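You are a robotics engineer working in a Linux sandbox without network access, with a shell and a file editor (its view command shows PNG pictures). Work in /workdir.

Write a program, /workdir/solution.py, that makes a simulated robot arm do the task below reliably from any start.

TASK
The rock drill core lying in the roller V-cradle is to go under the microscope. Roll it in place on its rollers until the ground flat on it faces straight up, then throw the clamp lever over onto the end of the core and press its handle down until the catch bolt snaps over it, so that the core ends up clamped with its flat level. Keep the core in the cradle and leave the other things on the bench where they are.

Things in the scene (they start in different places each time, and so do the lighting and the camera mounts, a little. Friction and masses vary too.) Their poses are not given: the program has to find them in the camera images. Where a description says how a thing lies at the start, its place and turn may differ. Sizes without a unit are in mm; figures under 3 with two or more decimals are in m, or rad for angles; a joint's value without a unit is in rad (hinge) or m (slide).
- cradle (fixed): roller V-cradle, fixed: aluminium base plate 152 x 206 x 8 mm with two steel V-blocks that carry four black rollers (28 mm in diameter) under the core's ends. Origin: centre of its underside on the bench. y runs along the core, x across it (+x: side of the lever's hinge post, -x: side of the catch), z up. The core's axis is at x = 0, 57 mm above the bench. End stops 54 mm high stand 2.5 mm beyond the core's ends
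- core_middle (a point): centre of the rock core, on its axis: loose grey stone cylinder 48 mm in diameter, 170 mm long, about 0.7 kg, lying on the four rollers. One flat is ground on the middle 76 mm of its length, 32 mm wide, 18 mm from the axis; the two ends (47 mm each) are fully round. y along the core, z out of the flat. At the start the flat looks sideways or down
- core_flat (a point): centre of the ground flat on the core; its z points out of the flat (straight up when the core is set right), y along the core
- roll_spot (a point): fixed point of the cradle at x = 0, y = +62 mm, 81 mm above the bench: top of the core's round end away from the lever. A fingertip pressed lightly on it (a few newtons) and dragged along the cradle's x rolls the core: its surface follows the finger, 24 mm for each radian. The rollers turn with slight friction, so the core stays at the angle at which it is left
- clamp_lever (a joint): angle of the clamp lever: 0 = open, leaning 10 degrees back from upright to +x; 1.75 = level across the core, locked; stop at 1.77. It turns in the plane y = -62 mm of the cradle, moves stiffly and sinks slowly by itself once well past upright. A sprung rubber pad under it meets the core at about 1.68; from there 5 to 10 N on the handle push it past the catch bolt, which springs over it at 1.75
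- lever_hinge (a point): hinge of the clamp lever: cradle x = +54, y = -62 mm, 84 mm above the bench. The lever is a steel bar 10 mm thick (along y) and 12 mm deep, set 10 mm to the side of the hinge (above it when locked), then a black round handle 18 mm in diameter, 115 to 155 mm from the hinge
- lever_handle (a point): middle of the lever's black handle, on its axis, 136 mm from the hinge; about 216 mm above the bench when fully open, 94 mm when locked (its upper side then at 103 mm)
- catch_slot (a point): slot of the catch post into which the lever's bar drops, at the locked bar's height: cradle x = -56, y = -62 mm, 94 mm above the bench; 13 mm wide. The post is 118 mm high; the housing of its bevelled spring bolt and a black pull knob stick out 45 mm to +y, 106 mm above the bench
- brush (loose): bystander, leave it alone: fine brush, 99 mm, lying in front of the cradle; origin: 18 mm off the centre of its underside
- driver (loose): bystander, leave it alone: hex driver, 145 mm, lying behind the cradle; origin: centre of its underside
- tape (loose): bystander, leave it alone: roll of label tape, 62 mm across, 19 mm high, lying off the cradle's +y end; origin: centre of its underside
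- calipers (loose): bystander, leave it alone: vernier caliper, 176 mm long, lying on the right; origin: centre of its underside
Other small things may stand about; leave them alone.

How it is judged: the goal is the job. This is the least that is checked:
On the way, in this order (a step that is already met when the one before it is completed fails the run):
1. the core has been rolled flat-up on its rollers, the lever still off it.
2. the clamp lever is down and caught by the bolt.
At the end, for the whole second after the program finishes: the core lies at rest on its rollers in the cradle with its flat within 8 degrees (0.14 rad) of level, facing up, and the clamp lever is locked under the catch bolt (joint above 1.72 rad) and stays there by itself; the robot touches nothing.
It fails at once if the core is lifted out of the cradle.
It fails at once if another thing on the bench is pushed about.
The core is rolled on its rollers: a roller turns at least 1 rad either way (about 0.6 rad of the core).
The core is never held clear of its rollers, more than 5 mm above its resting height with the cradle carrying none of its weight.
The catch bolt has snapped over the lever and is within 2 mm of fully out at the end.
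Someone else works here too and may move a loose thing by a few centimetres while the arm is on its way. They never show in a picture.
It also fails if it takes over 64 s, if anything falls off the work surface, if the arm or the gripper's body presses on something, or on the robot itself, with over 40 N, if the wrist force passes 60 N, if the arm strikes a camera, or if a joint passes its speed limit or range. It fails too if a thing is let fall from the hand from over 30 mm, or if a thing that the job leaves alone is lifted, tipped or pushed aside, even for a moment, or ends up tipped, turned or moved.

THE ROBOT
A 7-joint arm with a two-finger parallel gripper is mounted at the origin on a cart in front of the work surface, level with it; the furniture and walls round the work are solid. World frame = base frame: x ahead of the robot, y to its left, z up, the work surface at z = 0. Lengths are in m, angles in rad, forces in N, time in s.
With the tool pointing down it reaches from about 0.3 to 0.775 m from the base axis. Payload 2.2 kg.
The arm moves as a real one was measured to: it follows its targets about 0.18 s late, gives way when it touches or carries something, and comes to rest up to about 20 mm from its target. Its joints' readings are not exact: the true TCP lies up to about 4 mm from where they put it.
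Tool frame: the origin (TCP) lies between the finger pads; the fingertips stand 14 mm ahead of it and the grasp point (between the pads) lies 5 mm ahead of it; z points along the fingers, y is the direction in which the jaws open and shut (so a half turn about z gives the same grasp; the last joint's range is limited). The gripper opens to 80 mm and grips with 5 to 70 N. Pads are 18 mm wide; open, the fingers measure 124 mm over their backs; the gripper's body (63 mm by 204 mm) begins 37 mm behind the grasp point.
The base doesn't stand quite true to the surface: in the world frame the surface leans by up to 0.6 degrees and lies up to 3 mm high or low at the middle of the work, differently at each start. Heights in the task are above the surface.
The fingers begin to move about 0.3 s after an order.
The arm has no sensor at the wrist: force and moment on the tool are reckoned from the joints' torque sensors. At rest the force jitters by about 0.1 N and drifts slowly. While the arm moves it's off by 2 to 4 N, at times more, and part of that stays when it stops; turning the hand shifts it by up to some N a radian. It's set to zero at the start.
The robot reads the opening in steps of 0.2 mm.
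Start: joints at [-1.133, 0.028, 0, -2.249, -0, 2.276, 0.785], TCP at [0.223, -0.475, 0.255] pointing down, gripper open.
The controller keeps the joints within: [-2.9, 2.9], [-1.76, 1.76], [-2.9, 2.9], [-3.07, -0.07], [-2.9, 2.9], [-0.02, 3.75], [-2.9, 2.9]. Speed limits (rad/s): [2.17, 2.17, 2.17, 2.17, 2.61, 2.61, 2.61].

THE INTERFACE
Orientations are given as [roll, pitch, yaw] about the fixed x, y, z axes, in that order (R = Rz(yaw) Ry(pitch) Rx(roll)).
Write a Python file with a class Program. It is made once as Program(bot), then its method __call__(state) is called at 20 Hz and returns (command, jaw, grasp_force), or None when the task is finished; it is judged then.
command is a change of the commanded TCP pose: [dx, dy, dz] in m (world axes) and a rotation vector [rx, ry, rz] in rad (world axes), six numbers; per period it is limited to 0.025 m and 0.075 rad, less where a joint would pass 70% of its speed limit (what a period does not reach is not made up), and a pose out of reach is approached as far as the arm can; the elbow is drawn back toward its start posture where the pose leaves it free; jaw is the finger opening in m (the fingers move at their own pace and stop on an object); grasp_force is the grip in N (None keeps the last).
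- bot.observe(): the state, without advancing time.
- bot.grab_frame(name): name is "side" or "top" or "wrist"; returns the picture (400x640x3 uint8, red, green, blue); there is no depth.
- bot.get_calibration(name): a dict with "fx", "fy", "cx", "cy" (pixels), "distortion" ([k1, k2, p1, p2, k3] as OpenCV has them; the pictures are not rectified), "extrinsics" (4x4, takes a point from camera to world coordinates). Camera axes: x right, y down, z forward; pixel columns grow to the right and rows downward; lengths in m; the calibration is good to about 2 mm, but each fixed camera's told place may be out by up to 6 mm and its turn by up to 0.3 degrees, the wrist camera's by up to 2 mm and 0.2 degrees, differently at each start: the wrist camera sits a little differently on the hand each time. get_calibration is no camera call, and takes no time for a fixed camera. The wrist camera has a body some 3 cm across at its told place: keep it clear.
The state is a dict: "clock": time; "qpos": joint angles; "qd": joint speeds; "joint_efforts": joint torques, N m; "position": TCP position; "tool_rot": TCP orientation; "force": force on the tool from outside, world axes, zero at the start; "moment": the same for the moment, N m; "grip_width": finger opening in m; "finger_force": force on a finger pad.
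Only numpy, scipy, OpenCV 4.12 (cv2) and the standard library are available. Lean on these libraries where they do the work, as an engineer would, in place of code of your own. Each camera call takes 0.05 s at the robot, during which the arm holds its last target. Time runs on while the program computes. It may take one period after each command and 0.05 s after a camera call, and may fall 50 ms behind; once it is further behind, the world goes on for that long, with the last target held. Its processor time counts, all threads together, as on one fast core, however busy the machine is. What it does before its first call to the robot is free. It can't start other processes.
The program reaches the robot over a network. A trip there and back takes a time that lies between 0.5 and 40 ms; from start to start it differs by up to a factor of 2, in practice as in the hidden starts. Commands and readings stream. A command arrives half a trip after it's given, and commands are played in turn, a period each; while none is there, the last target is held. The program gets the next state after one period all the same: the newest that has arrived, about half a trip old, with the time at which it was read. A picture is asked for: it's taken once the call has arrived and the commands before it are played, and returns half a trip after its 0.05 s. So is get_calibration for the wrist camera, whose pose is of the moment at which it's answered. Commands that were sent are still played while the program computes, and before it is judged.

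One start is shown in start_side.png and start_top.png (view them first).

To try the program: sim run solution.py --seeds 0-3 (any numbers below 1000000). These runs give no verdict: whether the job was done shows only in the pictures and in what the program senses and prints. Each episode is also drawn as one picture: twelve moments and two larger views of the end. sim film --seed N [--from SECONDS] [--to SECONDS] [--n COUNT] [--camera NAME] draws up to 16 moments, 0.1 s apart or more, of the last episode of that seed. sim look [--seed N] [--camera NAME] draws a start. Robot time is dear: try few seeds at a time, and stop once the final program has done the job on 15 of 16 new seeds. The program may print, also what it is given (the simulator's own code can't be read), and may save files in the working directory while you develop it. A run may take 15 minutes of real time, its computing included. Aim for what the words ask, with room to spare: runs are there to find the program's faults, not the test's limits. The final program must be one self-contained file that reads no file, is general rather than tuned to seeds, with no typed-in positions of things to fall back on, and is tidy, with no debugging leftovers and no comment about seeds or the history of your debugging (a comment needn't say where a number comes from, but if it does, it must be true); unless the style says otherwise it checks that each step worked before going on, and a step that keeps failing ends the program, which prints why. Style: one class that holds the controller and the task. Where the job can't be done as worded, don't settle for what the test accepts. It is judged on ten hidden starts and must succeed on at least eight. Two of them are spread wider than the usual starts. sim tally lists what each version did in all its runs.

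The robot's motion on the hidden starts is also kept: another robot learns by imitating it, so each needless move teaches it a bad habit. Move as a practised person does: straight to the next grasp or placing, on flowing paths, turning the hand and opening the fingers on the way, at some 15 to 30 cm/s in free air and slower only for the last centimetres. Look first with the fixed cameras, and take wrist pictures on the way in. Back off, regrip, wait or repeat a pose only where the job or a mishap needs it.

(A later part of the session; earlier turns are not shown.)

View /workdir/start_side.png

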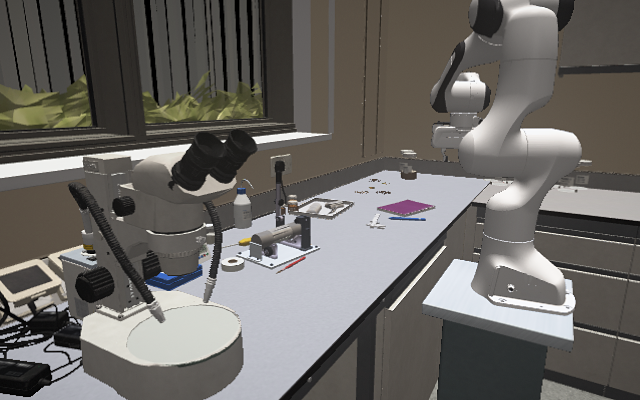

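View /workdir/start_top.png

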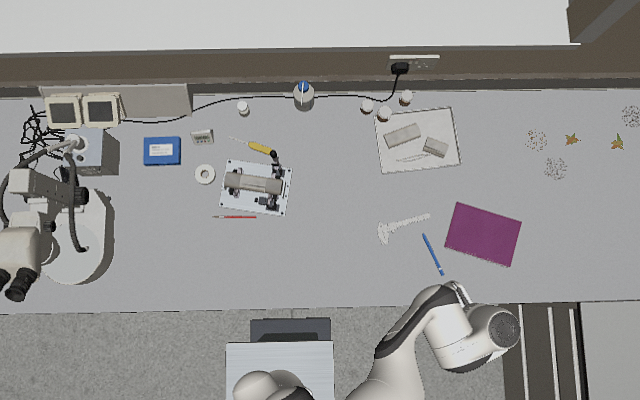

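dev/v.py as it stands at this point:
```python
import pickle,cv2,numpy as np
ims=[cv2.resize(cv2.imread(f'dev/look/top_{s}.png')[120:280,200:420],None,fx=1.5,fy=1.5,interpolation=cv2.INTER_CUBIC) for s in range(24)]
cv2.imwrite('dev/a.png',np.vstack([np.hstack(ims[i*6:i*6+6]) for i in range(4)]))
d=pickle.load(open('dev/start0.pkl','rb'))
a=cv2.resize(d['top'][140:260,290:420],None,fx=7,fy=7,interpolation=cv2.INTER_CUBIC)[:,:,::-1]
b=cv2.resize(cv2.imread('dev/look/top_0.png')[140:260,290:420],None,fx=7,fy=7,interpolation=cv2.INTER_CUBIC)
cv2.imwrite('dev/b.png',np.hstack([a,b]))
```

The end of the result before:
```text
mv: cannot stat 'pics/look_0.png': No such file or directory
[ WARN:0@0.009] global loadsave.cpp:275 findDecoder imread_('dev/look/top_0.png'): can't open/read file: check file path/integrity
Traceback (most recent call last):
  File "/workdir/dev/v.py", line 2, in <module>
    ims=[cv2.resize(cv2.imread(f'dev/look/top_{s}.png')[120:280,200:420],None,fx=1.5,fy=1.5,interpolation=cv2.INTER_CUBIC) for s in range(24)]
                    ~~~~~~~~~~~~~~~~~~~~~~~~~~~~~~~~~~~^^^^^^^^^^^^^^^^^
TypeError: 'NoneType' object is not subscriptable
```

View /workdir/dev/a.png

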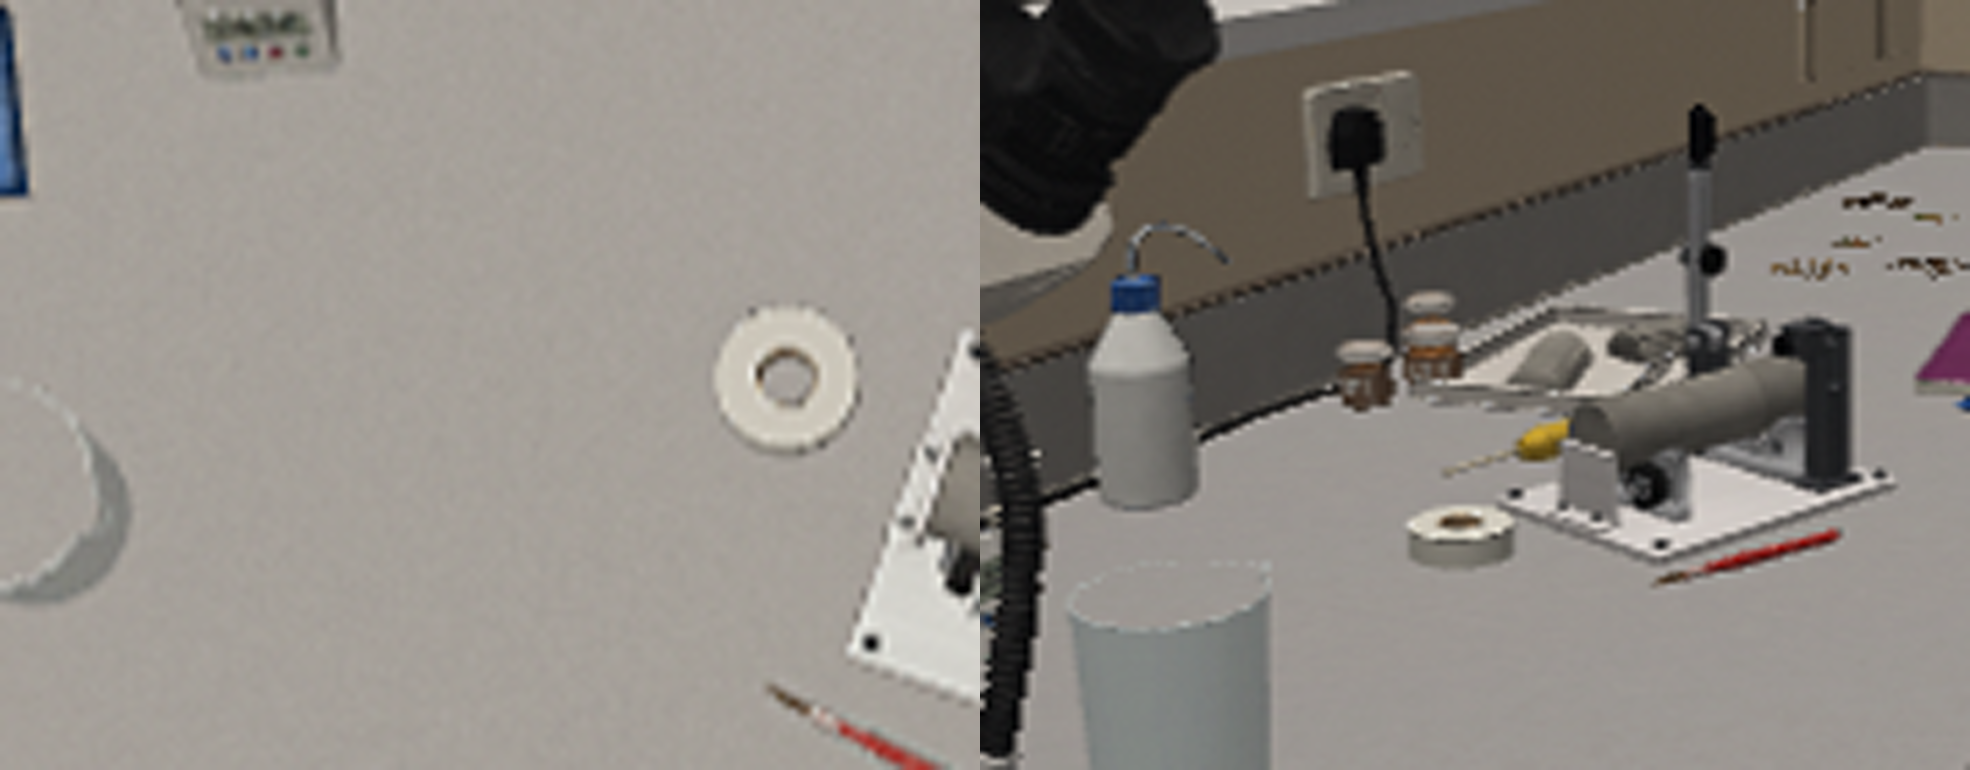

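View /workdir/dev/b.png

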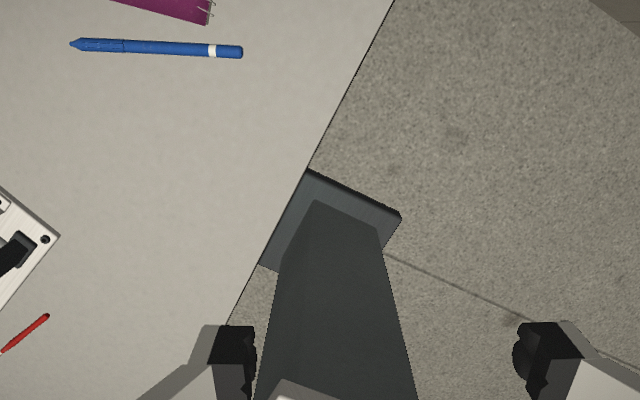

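```bash
cd /workdir; ls pics dev/look; sim look --seed 0 --camera top; sim look --seed 24 --camera top; mv pics/look_*.png dev/ ; ls dev
```

```text
dev/look:
top_1.png
top_10.png
top_11.png
top_12.png
top_13.png
top_14.png
top_15.png
top_16.png
top_17.png
top_18.png
top_19.png
top_2.png
top_20.png
top_21.png
top_22.png
top_23.png
top_3.png
top_4.png
top_5.png
top_6.png
top_7.png
top_8.png
top_9.png

pics:
look_24.png
look_25.png
look_26.png
picture: /workdir/pics/look_27.png
picture: /workdir/pics/look_28.png
a.png
b.png
look
look_24.png
look_25.png
look_26.png
look_27.png
look_28.png
p0.py
start0.pkl
v.py
```

```bash
cd /workdir/dev; for k in $(seq 3 23); do mv look/top_$k.png look/s$((k-3)).png; done; for k in 24 25 26; do mv look_$k.png look/s$((k-3)).png; done; rm look/top_* look_*; cd ..; sed -i 's/top_{s}/s{s}/; s/top_0/s0/' dev/v.py; python dev/v.py
```

View /workdir/dev/a.png

View /workdir/dev/b.png

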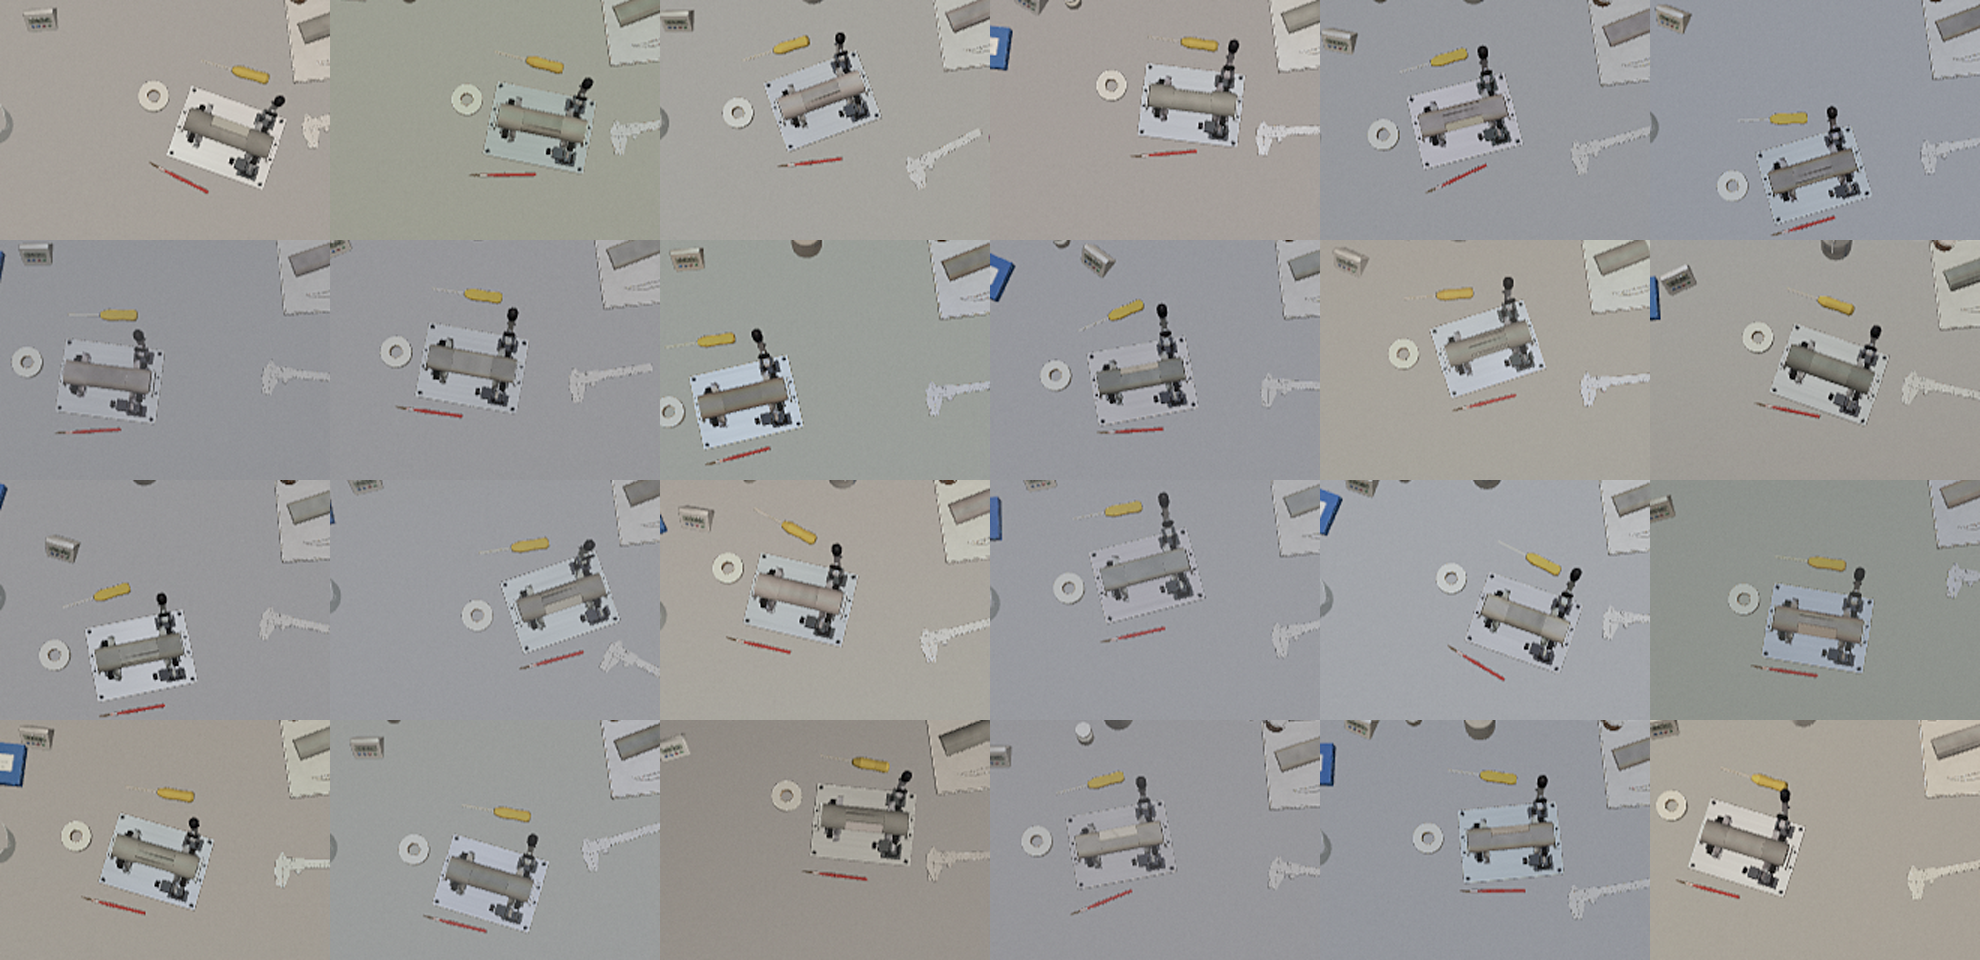

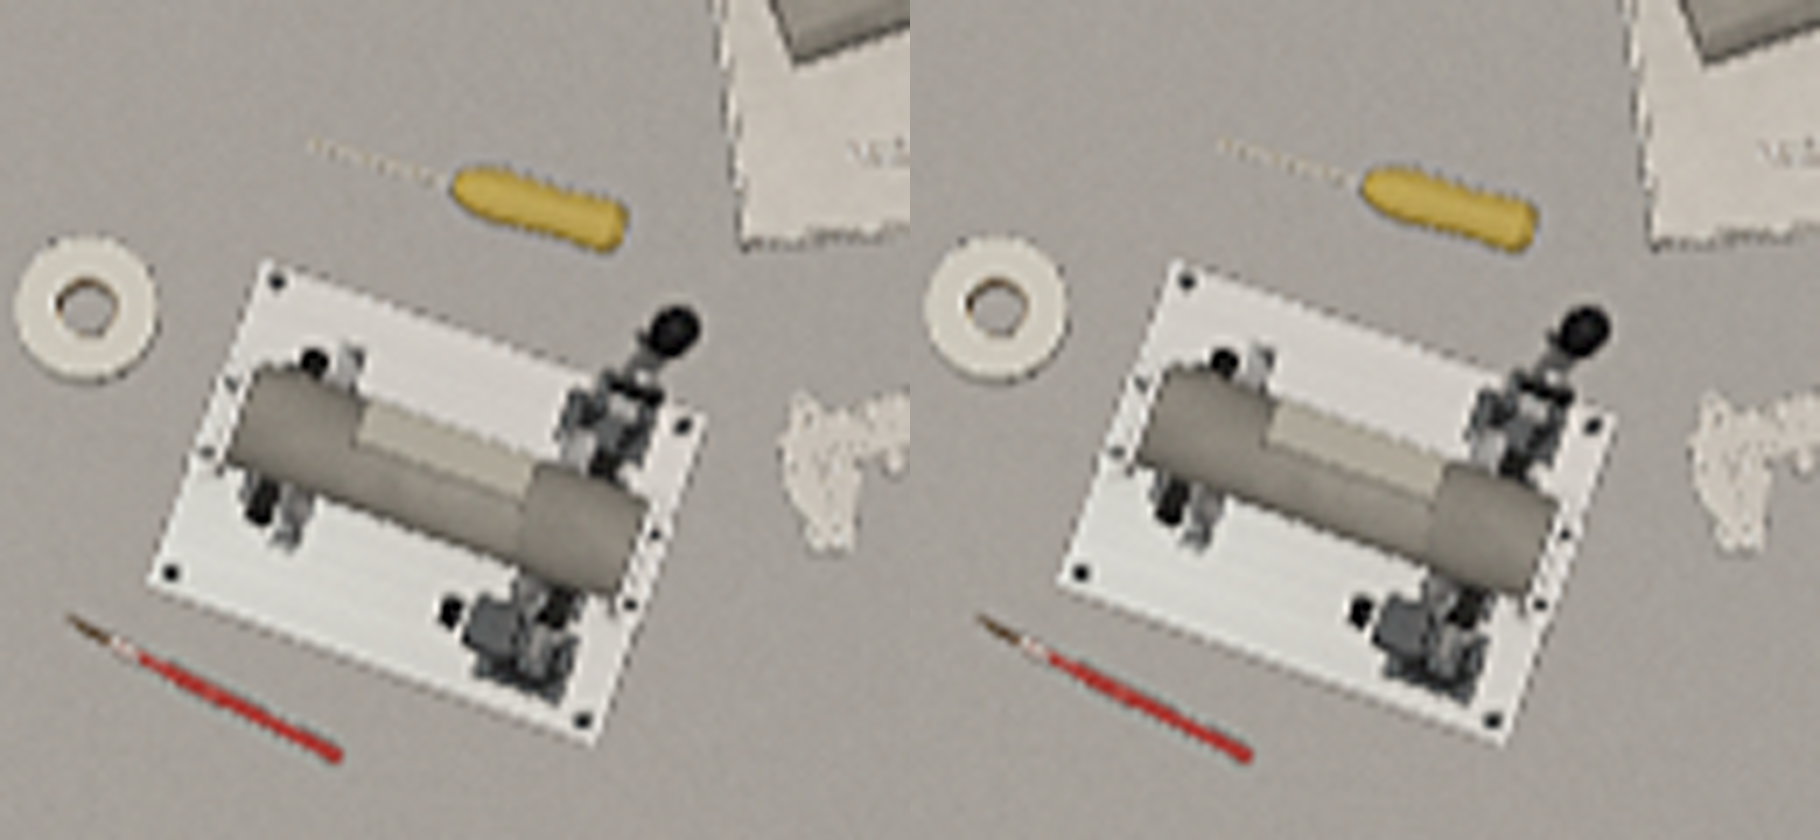

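```bash
cd /workdir; cat > dev/common.py <<'E'
import numpy as np, cv2, pickle
from scipy.spatial.transform import Rotation as Rot
np.set_printoptions(precision=4,suppress=True,linewidth=160)
def Kof(c): return np.array([[c['fx'],0,c['cx']],[0,c['fy'],c['cy']],[0,0,1]])
def proj(c,P):
    T=np.linalg.inv(c['extrinsics']); P=np.asarray(P,float).reshape(-1,3)@T[:3,:3].T+T[:3,3]
    return cv2.projectPoints(P,np.zeros(3),np.zeros(3),Kof(c),c['distortion'])[0][:,0]
def rays(c,uv):
    n=cv2.undistortPoints(np.asarray(uv,float).reshape(-1,1,2),Kof(c),c['distortion'])[:,0]
    return np.c_[n,np.ones(len(n))]@c['extrinsics'][:3,:3].T
def back(c,uv,z):
    d=rays(c,uv);o=c['extrinsics'][:3,3]
    return o+d*((z-o[2])/d[:,2])[:,None]
E
cd dev; python -c "
from common import *
d=pickle.load(open('start0.pkl','rb'))
uv=(np.array([(277,281),(683,426),(583,720),(170,573)])+.5)/7-.5+[290,140]
P=back(d['top_cal'],uv,.009);print(P,P.mean(0),np.linalg.norm(P-np.roll(P,1,0),axis=1));v=P[0]-P[1]+P[3]-P[2];print(np.arctan2(-v[0],v[1]))"
```

```text
[[ 0.6398 -0.1213  0.009 ]
 [ 0.5759 -0.2981  0.009 ]
 [ 0.4479 -0.2529  0.009 ]
 [ 0.5111 -0.0749  0.009 ]] [ 0.5437 -0.1868  0.009 ] [0.1368 0.188  0.1358 0.1889]
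-0.3439164114495127
```

```bash
cd /workdir; cat > dev/p1.py <<'E'
import numpy as np, cv2, pickle
from scipy.spatial.transform import Rotation as Rot
class Program:
    def __init__(s, bot):
        s.bot=bot; s.g=s.run(); s.log=[]; s.pics=[]
        s.p=np.array([.223,-.475,.255]); s.R=Rot.from_euler('xyz',[np.pi,0,-1.133]); s.jaw=0.
    def __call__(s, st):
        s.st=st; s.log.append((st,s.p.copy(),s.R.as_rotvec()))
        r=next(s.g,None)
        if r is None: pickle.dump((s.log,s.pics),open('/workdir/dev/p1.pkl','wb'))
        return r
    def pic(s,tag):
        c0=s.bot.get_calibration('wrist'); a=s.bot.observe(); im=s.bot.grab_frame('wrist'); b=s.bot.observe(); c=s.bot.get_calibration('wrist')
        s.pics.append(dict(tag=tag,im=im,cal=c,cal0=c0,a=a,b=b,c=s.bot.observe()))
    def go(s,p,yaw,T,hold=0,pics=()):
        C=Rot.from_euler('z',-.344); p=np.array([.5437,-.1868,0])+C.apply(np.array(p)/1000); R=Rot.from_euler('xyz',[np.pi,0,-.344+yaw])
        p0=s.p.copy(); w=(R*s.R.inv()).as_rotvec(); n=int(T*20); u0=0
        for i in range(1,n+1):
            t=i/n; u=t*t*(3-2*t); d=(p-p0)*(u-u0); r=w*(u-u0); u0=u
            s.p=s.p+d; s.R=Rot.from_rotvec(r)*s.R
            yield np.r_[d,r],s.jaw,30
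            if i in pics: s.pic('mov')
        for i in range(int(hold*20)): yield np.zeros(6),s.jaw,30
    def run(s):
        h=-np.pi/2
        yield from s.go([-110,62,200],h,2,.5,(20,30)); s.pic('a')
        yield from s.go([0,62,170],h,1,.5); s.pic('b')
        yield from s.go([0,62,120],h,.7,.7); s.pic('c')
        yield from s.go([25,62,120],h,.7,.7); s.pic('d')
        yield from s.go([-25,62,120],h,1.,.7); s.pic('e')
        yield from s.go([-15,62,120],h,1.,.5)
        yield from s.go([-15,62,112],h,.5,.5);s.pic('f')
        yield from s.go([-85,20,160],h,1.,.5);s.pic('g')
        yield from s.go([-85,-62,170],0,1.8,.5);s.pic('h')
E
sim run dev/p1.py --seeds 0; cd dev; cat > v.py <<'E'
from common import *
log,pics=pickle.load(open('p1.pkl','rb'))
for st,p,r in log[::2]:
    print(f"{st['clock']:.3f}",p*1000,(st['position']-p)*1000,np.degrees((Rot.from_euler('xyz',st['tool_rot'])*Rot.from_rotvec(r).inv()).as_rotvec()).round(1),st['force'].round(1),round(st['grip_width'],4))
for p in pics: print(p['tag'],p['a']['clock'],p['b']['clock'],p['c']['clock'],p['cal0']['extrinsics'][:3,3],p['cal']['extrinsics'][:3,3])
ims=[p['im'][:,:,::-1] for p in pics]; ims+=[ims[0]*0]*2
cv2.imwrite('a.png',np.vstack([np.hstack(ims[i*3:i*3+3]) for i in range(4)]))
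E
python v.py
```

View /workdir/dev/a.png

```text
seed 0: ran (16.82 s)
  peaks (forces smoothed over 0.04 s; joint_speed as a share of its limit): {'wrist_N': 2.04, 'joint_speed': 0.55}
seed 0 drawn, picture: /workdir/pics/film_2_0.png
1 run
0.000 [ 223. -475.  255.] [-1.0272  0.795  -1.8695] [ 0.2  0.1 -0. ] [0. 0. 0.] 0.0806
0.100 [ 224.7259 -472.2184  254.6012] [-2.7536 -1.9878 -1.4713] [0.2 0.1 0.3] [ 0.1 -0.1  0. ] 0.0806
0.200 [ 229.6655 -464.2574  253.46  ] [-7.7169 -9.7971 -0.4923] [0.2 0.1 1.3] [-0.4 -0.3  0.2] 0.0806
0.300 [ 237.4618 -451.6923  251.6588] [-14.6517 -20.5717  -0.063 ] [0.4 0.2 2.6] [-1.4 -2.4  0.9] 0.0806
0.400 [ 247.7577 -435.0988  249.28  ] [-20.3397 -31.7751  -0.9747] [0.7 0.3 3.8] [-1.7 -3.1  1.2] 0.0751
0.500 [ 260.196  -415.0522  246.4063] [-23.3756 -41.47    -2.4209] [0.9 0.4 4.7] [-1.6 -3.  -1.2] 0.0656
0.600 [ 274.4197 -392.1282  243.12  ] [-24.6343 -48.6196  -3.135 ] [1.  0.5 5.5] [-0.8 -2.2 -1.9] 0.0556
0.700 [ 290.0718 -366.9022  239.5038] [-25.2703 -53.5192  -2.765 ] [1.1 0.6 6.3] [-1.  -1.5 -1.2] 0.0456
0.800 [ 306.7951 -339.9497  235.64  ] [-25.9501 -56.701   -1.7191] [1.  0.8 6.9] [-0.1 -0.2 -0.6] 0.0356
0.900 [ 324.2326 -311.8462  231.6113] [-26.5132 -58.2969  -0.5974] [0.9 0.9 7.3] [ 0.9 -1.1 -0.5] 0.0257
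1.000 [ 342.0272 -283.1671  227.5   ] [-26.8807 -58.4795   0.2465] [0.8 0.9 7.6] [ 1.8 -1.1 -1. ] 0.0157
1.175 [ 359.8218 -254.4881  223.3888] [-16.894  -38.7791  -1.4958] [0.6 1.  6.4] [ 2.8 -0.3 -0.7] 0.0011
1.275 [ 377.2592 -226.3846  219.36  ] [-24.6802 -47.9646   0.186 ] [0.6 1.  7.2] [ 1.9 -3.1  1.2] 0.0005
1.375 [ 393.9826 -199.4321  215.4963] [-29.1111 -53.7356   1.0216] [0.6 1.  7.3] [ 1.  -3.3 -1.2] 0.0005
1.475 [ 409.6346 -174.2061  211.88  ] [-29.4338 -52.564    1.8553] [0.4 0.9 7.1] [ 2.4 -2.4 -1.2] 0.0005
1.575 [ 423.8584 -151.2821  208.5938] [-28.1148 -46.6974   3.5549] [0.1 0.9 6.8] [ 1.9 -2.1 -0.5] 0.0005
1.750 [ 436.2967 -131.2355  205.72  ] [-19.7067 -22.9811   3.7598] [-0.4  0.7  5. ] [ 4.8 -0.3 -2.6] 0.0005
1.850 [ 446.5926 -114.642   203.3413] [-24.3641 -25.899    4.0849] [-0.4  0.6  5. ] [ 4.5 -3.4 -1.2] 0.0005
1.950 [ 454.3889 -102.0769  201.54  ] [-26.137  -25.1474   2.9426] [-0.3  0.5  4.3] [ 4.7 -2.5 -1.8] 0.0005
2.050 [459.3285 -94.1159 200.3988] [-23.4105 -18.2851   1.3721] [-0.   0.4  3.3] [ 4.7 -2.2 -2.4] 0.0005
2.150 [461.0544 -91.3343 200.    ] [-17.8369  -8.1148  -0.26  ] [0.2 0.3 2.2] [ 3.7 -1.8 -3.2] 0.0005
2.250 [461.0544 -91.3343 200.    ] [-12.6125   0.5416  -1.72  ] [0.3 0.4 1.4] [ 3.  -2.1 -2.1] 0.0005
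2.350 [461.0544 -91.3343 200.    ] [-10.0368   4.2339  -2.611 ] [0.4 0.4 1. ] [ 3.  -2.3 -2.3] 0.0005
2.450 [461.0544 -91.3343 200.    ] [-9.349   3.9944 -2.9346] [0.5 0.4 0.9] [ 2.5 -2.1 -2.2] 0.0005
2.550 [461.0544 -91.3343 200.    ] [-9.39    2.5592 -2.9526] [0.5 0.4 0.7] [ 3.1 -2.1 -2.4] 0.0005
2.650 [461.0544 -91.3343 200.    ] [-9.5071  1.6776 -2.8789] [0.5 0.4 0.6] [ 3.8 -1.8 -2.4] 0.0005
2.825 [463.9539 -92.373  199.16  ] [-12.3554   2.7856  -1.9081] [0.6 0.4 0.6] [ 3.7 -1.8 -2.4] 0.0005
2.925 [471.8242 -95.1925 196.88  ] [-19.7961   5.5558   0.4409] [0.5 0.4 0.7] [ 3.5 -1.7 -2.6] 0.0005
3.025 [483.4224 -99.3475 193.52  ] [-28.76     8.6561   3.8727] [0.4 0.3 0.7] [ 3.1 -1.5 -2.7] 0.0005
3.125 [ 497.5059 -104.3928  189.44  ] [-36.4664  11.3518   7.5035] [0.2 0.2 0.8] [ 3.7 -1.8 -2.7] 0.0005
3.225 [ 512.8321 -109.8833  185.    ] [-41.6087  13.1819  10.3121] [0.1 0.1 0.8] [ 3.4 -2.6 -0.5] 0.0005
3.325 [ 528.1583 -115.3739  180.56  ] [-43.632   13.9056  11.6299] [ 0.1 -0.   0.8] [ 2.8 -2.2 -0.5] 0.0005
3.425 [ 542.2419 -120.4192  176.48  ] [-42.4949  13.5018  11.1855] [ 0.2 -0.2  0.8] [ 2.1 -2.8 -0.7] 0.0005
3.525 [ 553.8401 -124.5742  173.12  ] [-38.3364  12.0614   9.0657] [ 0.3 -0.4  0.8] [ 1.8 -0.9  0.1] 0.0005
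3.625 [ 561.7103 -127.3936  170.84  ] [-31.3244   9.6951   5.5495] [ 0.5 -0.6  0.8] [ 2.4 -3.1 -1.6] 0.0005
3.725 [ 564.6098 -128.4324  170.    ] [-21.5949   6.477    0.9698] [ 0.6 -0.8  0.7] [ 3.1 -2.6 -1.8] 0.0005
3.825 [ 564.6098 -128.4324  170.    ] [-12.7425   3.6381  -3.4155] [ 0.7 -0.8  0.7] [ 3.6 -3.2 -1.2] 0.0005
3.925 [ 564.6098 -128.4324  170.    ] [-8.1339  2.3012 -6.048 ] [ 0.8 -0.7  0.6] [ 2.8 -2.8 -0.8] 0.0005
4.025 [ 564.6098 -128.4324  170.    ] [-6.4364  1.9215 -6.7102] [ 0.7 -0.7  0.6] [ 2.4 -2.3 -0.6] 0.0005
4.125 [ 564.6098 -128.4324  170.    ] [-5.87    1.9236 -6.3339] [ 0.6 -0.7  0.7] [ 2.3 -2.4 -0.5] 0.0005
4.225 [ 564.6098 -128.4324  170.    ] [-5.5172  1.9171 -6.1456] [ 0.5 -0.7  0.7] [ 2.5 -2.1 -0.7] 0.0005
4.400 [ 564.6098 -128.4324  167.2303] [-5.4457  1.6865 -3.5075] [ 0.3 -0.6  0.8] [ 2.4 -2.1 -1.2] 0.0005
4.500 [ 564.6098 -128.4324  160.0875] [-5.5448  1.4605  3.4735] [ 0.2 -0.6  0.7] [ 2.8 -2.2 -0.8] 0.0005
4.600 [ 564.6098 -128.4324  150.3207] [-6.0187  1.2227 11.8636] [ 0.2 -0.4  0.7] [ 3.2 -2.3  0.1] 0.0005
4.700 [ 564.6098 -128.4324  139.6793] [-7.385   1.3651 17.8158] [0.2 0.  0.7] [ 3.4 -2.2  0.9] 0.0005
4.800 [ 564.6098 -128.4324  129.9125] [-8.1343  1.5935 19.5258] [0.3 0.4 0.7] [ 3.2 -2.6  0.3] 0.0005
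4.900 [ 564.6098 -128.4324  122.7697] [-8.1382  1.7426 16.1753] [0.4 0.4 0.7] [ 3.5 -2.7 -0.2] 0.0005
5.000 [ 564.6098 -128.4324  120.    ] [-8.3128  1.8648  8.0031] [0.5 0.5 0.7] [ 3.  -2.8 -1.3] 0.0005
5.100 [ 564.6098 -128.4324  120.    ] [-8.7574  1.9511 -0.743 ] [0.6 0.6 0.7] [ 3.4 -3.  -0.5] 0.0005
5.200 [ 564.6098 -128.4324  120.    ] [-9.1846  1.9363 -5.2726] [0.6 0.7 0.7] [ 2.9 -3.8  0.1] 0.0005
5.300 [ 564.6098 -128.4324  120.    ] [-9.2121  1.7875 -5.9443] [0.5 0.8 0.7] [ 3.2 -3.5  0.5] 0.0005
5.400 [ 564.6098 -128.4324  120.    ] [-8.5066  1.5765 -5.4507] [0.4 0.7 0.7] [ 2.9 -3.3  0. ] 0.0005
5.500 [ 564.6098 -128.4324  120.    ] [-8.0112  1.3912 -5.1171] [0.3 0.7 0.7] [ 2.8 -3.5 -0.3] 0.0005
5.600 [ 564.6098 -128.4324  120.    ] [-7.8759  1.2309 -5.0521] [0.2 0.7 0.8] [ 2.7 -3.5 -0.3] 0.0005
5.700 [ 564.6098 -128.4324  120.    ] [-7.9055  1.0781 -5.1123] [0.1 0.7 0.8] [ 2.7 -3.6 -0.5] 0.0005
5.875 [ 565.9135 -128.8994  120.    ] [-9.2731  1.3547 -5.2176] [-0.   0.7  0.8] [ 3.  -3.3 -0.5] 0.0005
5.975 [ 569.2757 -130.1039  120.    ] [-12.4333   2.3801  -5.0692] [-0.1  0.7  0.8] [ 2.8 -3.3 -0.5] 0.0005
6.075 [ 573.873  -131.7509  120.    ] [-15.9059   3.4035  -4.1843] [-0.2  0.6  0.8] [ 2.5 -2.5 -1.5] 0.0005
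6.175 [ 578.882  -133.5453  120.    ] [-18.1532   4.0574  -2.7617] [-0.3  0.3  0.8] [ 2.6 -2.2 -1.7] 0.0005
6.275 [ 583.4793 -135.1922  120.    ] [-18.4412   4.1585  -1.7707] [-0.4 -0.   0.7] [ 3.  -2.5 -2.1] 0.0005
6.375 [ 586.8415 -136.3967  120.    ] [-16.7362   3.6429  -1.6401] [-0.5 -0.3  0.6] [ 3.9 -2.1 -1.3] 0.0005
6.475 [ 588.1452 -136.8638  120.    ] [-13.4168   2.5091  -2.2552] [-0.5 -0.5  0.5] [ 3.3 -2.1 -0.6] 0.0005
6.575 [ 588.1452 -136.8638  120.    ] [-9.9148  1.3067 -3.122 ] [-0.6 -0.5  0.4] [ 3.2 -2.2 -0.5] 0.0005
6.675 [ 588.1452 -136.8638  120.    ] [-7.9211  0.707  -3.9063] [-0.5 -0.5  0.3] [ 3.  -1.9 -0.3] 0.0005
6.775 [ 588.1452 -136.8638  120.    ] [-7.1233  0.5863 -4.3617] [-0.6 -0.5  0.3] [ 2.9 -1.8 -0.5] 0.0005
6.875 [ 588.1452 -136.8638  120.    ] [-6.898   0.6686 -4.4215] [-0.6 -0.5  0.3] [ 2.6 -1.6 -0.6] 0.0005
6.975 [ 588.1452 -136.8638  120.    ] [-6.7849  0.7619 -4.3615] [-0.6 -0.5  0.2] [ 2.6 -1.7 -0.5] 0.0005
7.075 [ 588.1452 -136.8638  120.    ] [-6.7258  0.8176 -4.3443] [-0.6 -0.5  0.2] [ 2.6 -1.8 -0.6] 0.0005
7.175 [ 588.1452 -136.8638  120.    ] [-6.7115  0.8317 -4.3579] [-0.6 -0.5  0.1] [ 2.5 -1.7 -0.6] 0.0005
7.342 [ 586.8272 -136.3916  120.    ] [-5.3918  0.3836 -4.3925] [-0.6 -0.4  0.1] [ 2.7 -1.8 -0.7] 0.0005
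7.442 [ 583.2498 -135.11    120.    ] [-1.8118 -0.8553 -4.4112] [-0.6 -0.4  0. ] [ 2.7 -1.9 -0.7] 0.0005
7.542 [ 577.9779 -133.2214  120.    ] [ 3.486  -2.5884 -4.4333] [-0.6 -0.4  0. ] [ 3.1 -1.8 -0.7] 0.0005
7.642 [ 571.5763 -130.9281  120.    ] [ 9.7117 -4.3918 -4.6793] [-0.6 -0.4 -0. ] [ 3.9 -1.9 -0.6] 0.0005
7.742 [ 564.6098 -128.4324  120.    ] [14.6148 -5.6474 -6.5473] [-0.5 -0.1 -0. ] [ 5.4 -1.7 -0.7] 0.0005
7.842 [ 557.6434 -125.9367  120.    ] [16.9834 -6.1735 -9.4694] [-0.4  0.4  0. ] [ 6.4 -2.2 -0.6] 0.0005
7.942 [ 551.2418 -123.6434  120.    ] [ 17.2291  -6.1156 -11.3198] [-0.3  0.8  0.1] [ 6.7 -2.6 -1.6] 0.0005
8.042 [ 545.9699 -121.7547  120.    ] [ 16.1523  -5.61   -11.6474] [-0.2  1.   0.1] [ 6.9 -2.2 -0.9] 0.0005
8.142 [ 542.3925 -120.4732  120.    ] [ 13.4796  -4.6133 -11.1384] [-0.2  1.   0.2] [ 6.5 -2.  -0.9] 0.0005
8.242 [ 541.0745 -120.001   120.    ] [  9.2577  -3.1511 -10.3651] [-0.2  1.   0.2] [ 5.6 -3.  -0.5] 0.0005
8.342 [ 541.0745 -120.001   120.    ] [ 5.1331 -1.8012 -9.6321] [-0.2  1.   0.2] [ 5.2 -3.4  0.4] 0.0005
8.442 [ 541.0745 -120.001   120.    ] [ 2.8696 -1.1668 -9.0499] [-0.2  1.   0.2] [ 4.9 -3.3  0.1] 0.0005
8.542 [ 541.0745 -120.001   120.    ] [ 2.0131 -1.0387 -8.762 ] [-0.2  1.   0.2] [ 5.5 -3.1 -0.1] 0.0005
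8.642 [ 541.0745 -120.001   120.    ] [ 1.815  -1.1096 -8.7804] [-0.3  1.   0.1] [ 5.4 -3.2 -0.1] 0.0005
8.742 [ 541.0745 -120.001   120.    ] [ 1.7545 -1.1728 -8.8309] [-0.3  1.   0.1] [ 5.5 -3.1 -0.1] 0.0005
8.842 [ 541.0745 -120.001   120.    ] [ 1.7438 -1.1854 -8.8483] [-0.3  1.   0.1] [ 5.5 -3.1 -0.1] 0.0005
8.942 [ 541.0745 -120.001   120.    ] [ 1.7499 -1.1585 -8.8543] [-0.3  1.   0. ] [ 5.5 -3.1 -0.1] 0.0005
9.108 [ 541.3381 -120.0954  120.    ] [ 1.497  -1.0082 -8.8689] [-0.3  1.   0. ] [ 5.3 -3.3 -0.1] 0.0005
9.208 [ 542.0536 -120.3517  120.    ] [ 0.7887 -0.7502 -8.8694] [-0.3  1.   0. ] [ 5.3 -3.3  0. ] 0.0005
9.308 [ 543.108  -120.7295  120.    ] [-0.2683 -0.4218 -8.8716] [-0.3  1.  -0. ] [ 5.3 -3.3  0.1] 0.0005
9.408 [ 544.3883 -121.1881  120.    ] [-1.5471 -0.058  -8.8675] [-0.3  1.  -0. ] [ 5.2 -3.2  0. ] 0.0005
9.508 [ 545.7816 -121.6873  120.    ] [-2.9423  0.3145 -8.8637] [-0.3  1.  -0.1] [ 5.4 -3.2 -0.2] 0.0005
9.608 [ 547.1749 -122.1864  120.    ] [-4.3368  0.651  -8.8545] [-0.3  1.  -0.1] [ 5.1 -3.3 -0.1] 0.0005
9.708 [ 548.4552 -122.6451  120.    ] [-5.6232  0.934  -8.849 ] [-0.3  1.  -0.1] [ 5.  -3.4 -0.1] 0.0005
9.808 [ 549.5096 -123.0228  120.    ] [-6.6816  1.1332 -8.8406] [-0.3  1.  -0.2] [ 5.1 -3.5  0.1] 0.0005
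9.908 [ 550.225  -123.2791  120.    ] [-7.3115  1.2122 -8.7551] [-0.3  1.  -0.2] [ 4.9 -3.5  0.3] 0.0005
10.008 [ 550.4886 -123.3736  120.    ] [-7.1664  1.0905 -8.4237] [-0.4  0.9 -0.2] [ 4.3 -3.8  0. ] 0.0005
10.108 [ 550.4886 -123.3736  120.    ] [-6.6742  0.9057 -8.0361] [-0.4  0.9 -0.2] [ 4.  -3.2  0.4] 0.0005
10.208 [ 550.4886 -123.3736  120.    ] [-6.3978  0.8214 -7.8209] [-0.4  0.8 -0.2] [ 4.2 -3.3  0.1] 0.0005
10.308 [ 550.4886 -123.3736  120.    ] [-6.3315  0.8244 -7.7771] [-0.4  0.8 -0.3] [ 4.3 -3.4  0. ] 0.0005
10.408 [ 550.4886 -123.3736  120.    ] [-6.3272  0.8488 -7.7818] [-0.4  0.8 -0.3] [ 4.3 -3.4  0.1] 0.0005
10.508 [ 550.4886 -123.3736  120.    ] [-6.3237  0.8661 -7.7835] [-0.4  0.8 -0.3] [ 4.2 -3.3  0.1] 0.0005
10.608 [ 550.4886 -123.3736  119.168 ] [-6.3227  0.875  -6.9542] [-0.4  0.8 -0.3] [ 4.3 -3.4  0.1] 0.0005
10.708 [ 550.4886 -123.3736  117.184 ] [-6.323   0.8801 -4.9725] [-0.4  0.8 -0.3] [ 4.3 -3.4  0.1] 0.0005
10.808 [ 550.4886 -123.3736  114.816 ] [-6.3262  0.872  -2.6099] [-0.4  0.8 -0.3] [ 4.2 -3.3  0.3] 0.0005
10.908 [ 550.4886 -123.3736  112.832 ] [-6.33    0.8664 -0.6296] [-0.4  0.8 -0.3] [ 4.3 -3.3  0.2] 0.0005
11.008 [ 550.4886 -123.3736  112.    ] [-6.3269  0.8662  0.0163] [-0.4  0.8 -0.3] [ 4.3 -3.3  0.2] 0.0005
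11.108 [ 550.4886 -123.3736  112.    ] [-6.323   0.8901 -0.7465] [-0.4  0.8 -0.3] [ 4.  -3.6  0.3] 0.0005
11.208 [ 550.4886 -123.3736  112.    ] [-6.4019  0.9173 -1.6783] [-0.4  0.8 -0.3] [ 3.9 -3.6  0.3] 0.0005
11.308 [ 550.4886 -123.3736  112.    ] [-6.4743  0.9294 -2.2533] [-0.4  0.8 -0.4] [ 3.5 -3.7  0.3] 0.0005
11.408 [ 550.4886 -123.3736  112.    ] [-6.5018  0.9226 -2.4011] [-0.4  0.9 -0.4] [ 3.4 -3.7  0.3] 0.0005
11.508 [ 550.4886 -123.3736  112.    ] [-6.4878  0.9313 -2.3971] [-0.4  0.8 -0.4] [ 3.4 -3.7  0.3] 0.0005
11.675 [ 548.2469 -123.8196  113.344 ] [-4.2373  1.3939 -3.7389] [-0.4  0.8 -0.4] [ 3.5 -3.8  0.3] 0.0005
11.775 [ 542.162  -125.0304  116.992 ] [ 1.8107  2.4592 -7.3935] [-0.4  0.8 -0.4] [ 3.6 -3.5  0.3] 0.0005
11.875 [ 533.1949 -126.8147  122.368 ] [ 10.5691   3.3936 -12.7859] [-0.4  0.9 -0.5] [ 4.1 -3.2 -0.1] 0.0005
11.975 [ 522.3062 -128.9814  128.896 ] [ 19.7179   3.8785 -19.2789] [-0.5  0.9 -0.6] [ 5.5 -3.  -1. ] 0.0005
12.075 [ 510.4568 -131.3393  136.    ] [ 26.1584   4.1406 -24.5679] [-0.5  1.1 -0.6] [ 6.1 -3.2 -2.2] 0.0005
12.175 [ 498.6074 -133.6971  143.104 ] [ 29.6174   4.2328 -26.812 ] [-0.5  1.2 -0.6] [ 5.7 -3.1 -3.2] 0.0005
12.275 [ 487.7187 -135.8638  149.632 ] [ 30.2805   3.9276 -26.0343] [-0.6  1.1 -0.6] [ 4.  -1.5 -2.1] 0.0005
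12.375 [ 478.7516 -137.6482  155.008 ] [ 28.1473   2.9623 -23.1877] [-0.6  0.9 -0.6] [ 4.1 -1.8 -0.1] 0.0005
12.475 [ 472.6668 -138.8589  158.656 ] [ 23.3489   1.6359 -19.124 ] [-0.7  0.7 -0.6] [ 5.5 -2.5 -1.3] 0.0005
12.575 [ 470.425 -139.305  160.   ] [ 16.0972   0.3042 -14.2146] [-0.7  0.5 -0.6] [ 6.  -1.9 -1.1] 0.0005
12.675 [ 470.425 -139.305  160.   ] [ 9.1255 -0.3944 -9.9308] [-0.8  0.4 -0.6] [ 5.7 -2.3 -1.6] 0.0005
12.775 [ 470.425 -139.305  160.   ] [ 5.316  -0.0455 -7.8287] [-0.8  0.4 -0.6] [ 6.3 -1.6 -1.4] 0.0005
12.875 [ 470.425 -139.305  160.   ] [ 3.7875  0.4052 -7.5326] [-0.8  0.4 -0.6] [ 6.7 -2.1 -1.1] 0.0005
12.975 [ 470.425 -139.305  160.   ] [ 3.2651  0.5583 -7.916 ] [-0.8  0.4 -0.6] [ 7.  -2.5 -1.1] 0.0005
13.075 [ 470.425 -139.305  160.   ] [ 3.089   0.6087 -8.056 ] [-0.7  0.5 -0.6] [ 7.1 -2.6 -0.9] 0.0005
13.242 [ 470.1784 -139.9933  160.0892] [ 3.3268  1.2984 -8.1518] [-0.7  0.5 -1.4] [ 6.9 -2.6 -0.8] 0.0005
13.342 [ 469.4766 -141.9523  160.3429] [ 4.0269  3.2566 -8.4062] [-0.8  0.5 -3.4] [ 6.4 -2.6 -0.7] 0.0005
13.442 [ 468.3765 -145.0232  160.7407] [ 4.9882  5.8598 -8.8038] [-0.8  0.4 -5.7] [ 5.3 -1.3 -0.8] 0.0005
13.542 [ 466.9349 -149.0472  161.262 ] [ 5.8644  7.9727 -9.3243] [-0.8  0.4 -8. ] [ 4.7  0.1 -0.8] 0.0005
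13.642 [ 465.2089 -153.8653  161.8861] [ 6.4969  9.1805 -9.9508] [ -0.8   0.4 -10. ] [ 4.4 -2.  -1.5] 0.0005
13.742 [ 463.2552 -159.3188  162.5926] [  6.9121   9.6709 -10.6278] [ -0.8   0.4 -11.7] [ 5.2 -0.7 -1.4] 0.0005
13.842 [ 461.1308 -165.2488  163.3608] [  7.2381   9.7608 -11.1362] [ -0.8   0.4 -13.1] [ 3.4  0.2 -0.8] 0.0005
13.942 [ 458.8926 -171.4964  164.1701] [  7.5288   9.6272 -11.3761] [ -0.8   0.3 -14.1] [ 0.3  1.4 -1.1] 0.0005
14.042 [ 456.5975 -177.903   165.    ] [  7.7519   9.3328 -11.4154] [ -0.8   0.2 -14.8] [ 0.9  2.5 -0.9] 0.0005
14.142 [ 454.3024 -184.3095  165.8299] [  7.8497   8.9167 -11.3723] [ -0.8   0.1 -15.1] [ 0.1  2.8 -1.2] 0.0005
14.242 [ 452.0642 -190.5572  166.6392] [  7.8132   8.4392 -11.3189] [ -0.8   0.1 -15. ] [-1.5  1.8 -0.3] 0.0005
14.342 [ 449.9398 -196.4872  167.4074] [  7.612    7.8279 -11.2682] [ -0.8  -0.  -14.6] [-1.9  1.4 -1.3] 0.0005
14.442 [ 447.9862 -201.9406  168.1139] [  7.2248   7.0348 -11.2165] [ -0.9  -0.1 -13.8] [-2.1  0.7 -1.3] 0.0005
14.542 [ 446.2601 -206.7588  168.738 ] [  6.579    6.0626 -11.1587] [ -0.9  -0.1 -12.6] [-4.3  0.8 -1.2] 0.0005
14.642 [ 444.8186 -210.7827  169.2593] [  5.7515   4.8825 -11.0354] [ -0.9  -0.1 -11.1] [-4.1  0.2 -2.4] 0.0005
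14.742 [ 443.7184 -213.8536  169.6571] [  4.8211   3.4701 -10.8491] [-0.9 -0.1 -9.2] [-4.9  0.9 -2.2] 0.0005
14.842 [ 443.0166 -215.8126  169.9108] [  3.845    1.8086 -10.6066] [-0.9 -0.1 -7. ] [-5.3  0.6 -1.5] 0.0005
14.942 [ 442.77   -216.5009  170.    ] [  2.8558  -0.1287 -10.3199] [-0.9 -0.1 -4.4] [-5.   0.3 -1.8] 0.0005
15.042 [ 442.77   -216.5009  170.    ] [  2.1566  -1.6169 -10.0836] [-0.9 -0.1 -2.3] [-6.1  0.2 -1.4] 0.0005
15.142 [ 442.77   -216.5009  170.    ] [ 2.0185 -1.9156 -9.9921] [-0.9 -0.1 -1.4] [-6.8  0.  -1.1] 0.0005
15.242 [ 442.77   -216.5009  170.    ] [ 2.1882 -1.5692 -9.9854] [-0.9 -0.1 -1. ] [-6.6 -0.4 -0.8] 0.0005
15.342 [ 442.77   -216.5009  170.    ] [ 2.3286 -1.2734 -9.9887] [-0.9 -0.1 -0.8] [-6.7 -0.8 -0.9] 0.0005
15.442 [ 442.77   -216.5009  170.    ] [ 2.3546 -1.2158 -9.9908] [-0.9 -0.1 -0.8] [-6.9 -1.  -1. ] 0.0005
mov 1.0167 1.0667 1.075 [ 0.3504 -0.4201  0.3051] [ 0.3591 -0.4015  0.3028]
mov 1.5917 1.6417 1.65 [ 0.4071 -0.2813  0.2912] [ 0.4128 -0.2649  0.2909]
a 2.6583 2.7167 2.725 [ 0.4416 -0.176   0.2757] [ 0.4415 -0.1761  0.2757]
b 4.2333 4.2917 4.3 [ 0.5479 -0.2128  0.2423] [ 0.548  -0.2127  0.2424]
c 5.7083 5.7667 5.775 [ 0.5474 -0.2131  0.1941] [ 0.5474 -0.2131  0.1942]
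d 7.1833 7.2417 7.2417 [ 0.5695 -0.2207  0.1957] [ 0.5695 -0.2207  0.1957]
e 8.95 9.0083 9.0083 [ 0.5329 -0.2062  0.191 ] [ 0.5328 -0.2062  0.191 ]
f 11.5167 11.575 11.575 [ 0.5332 -0.2073  0.1897] [ 0.5332 -0.2073  0.1897]
g 13.0833 13.1417 13.1417 [ 0.4618 -0.223   0.2324] [ 0.4618 -0.223   0.2324]
h 15.4583 15.5083 15.5167 [ 0.5303 -0.2291  0.2397] [ 0.5303 -0.2291  0.2397]
```

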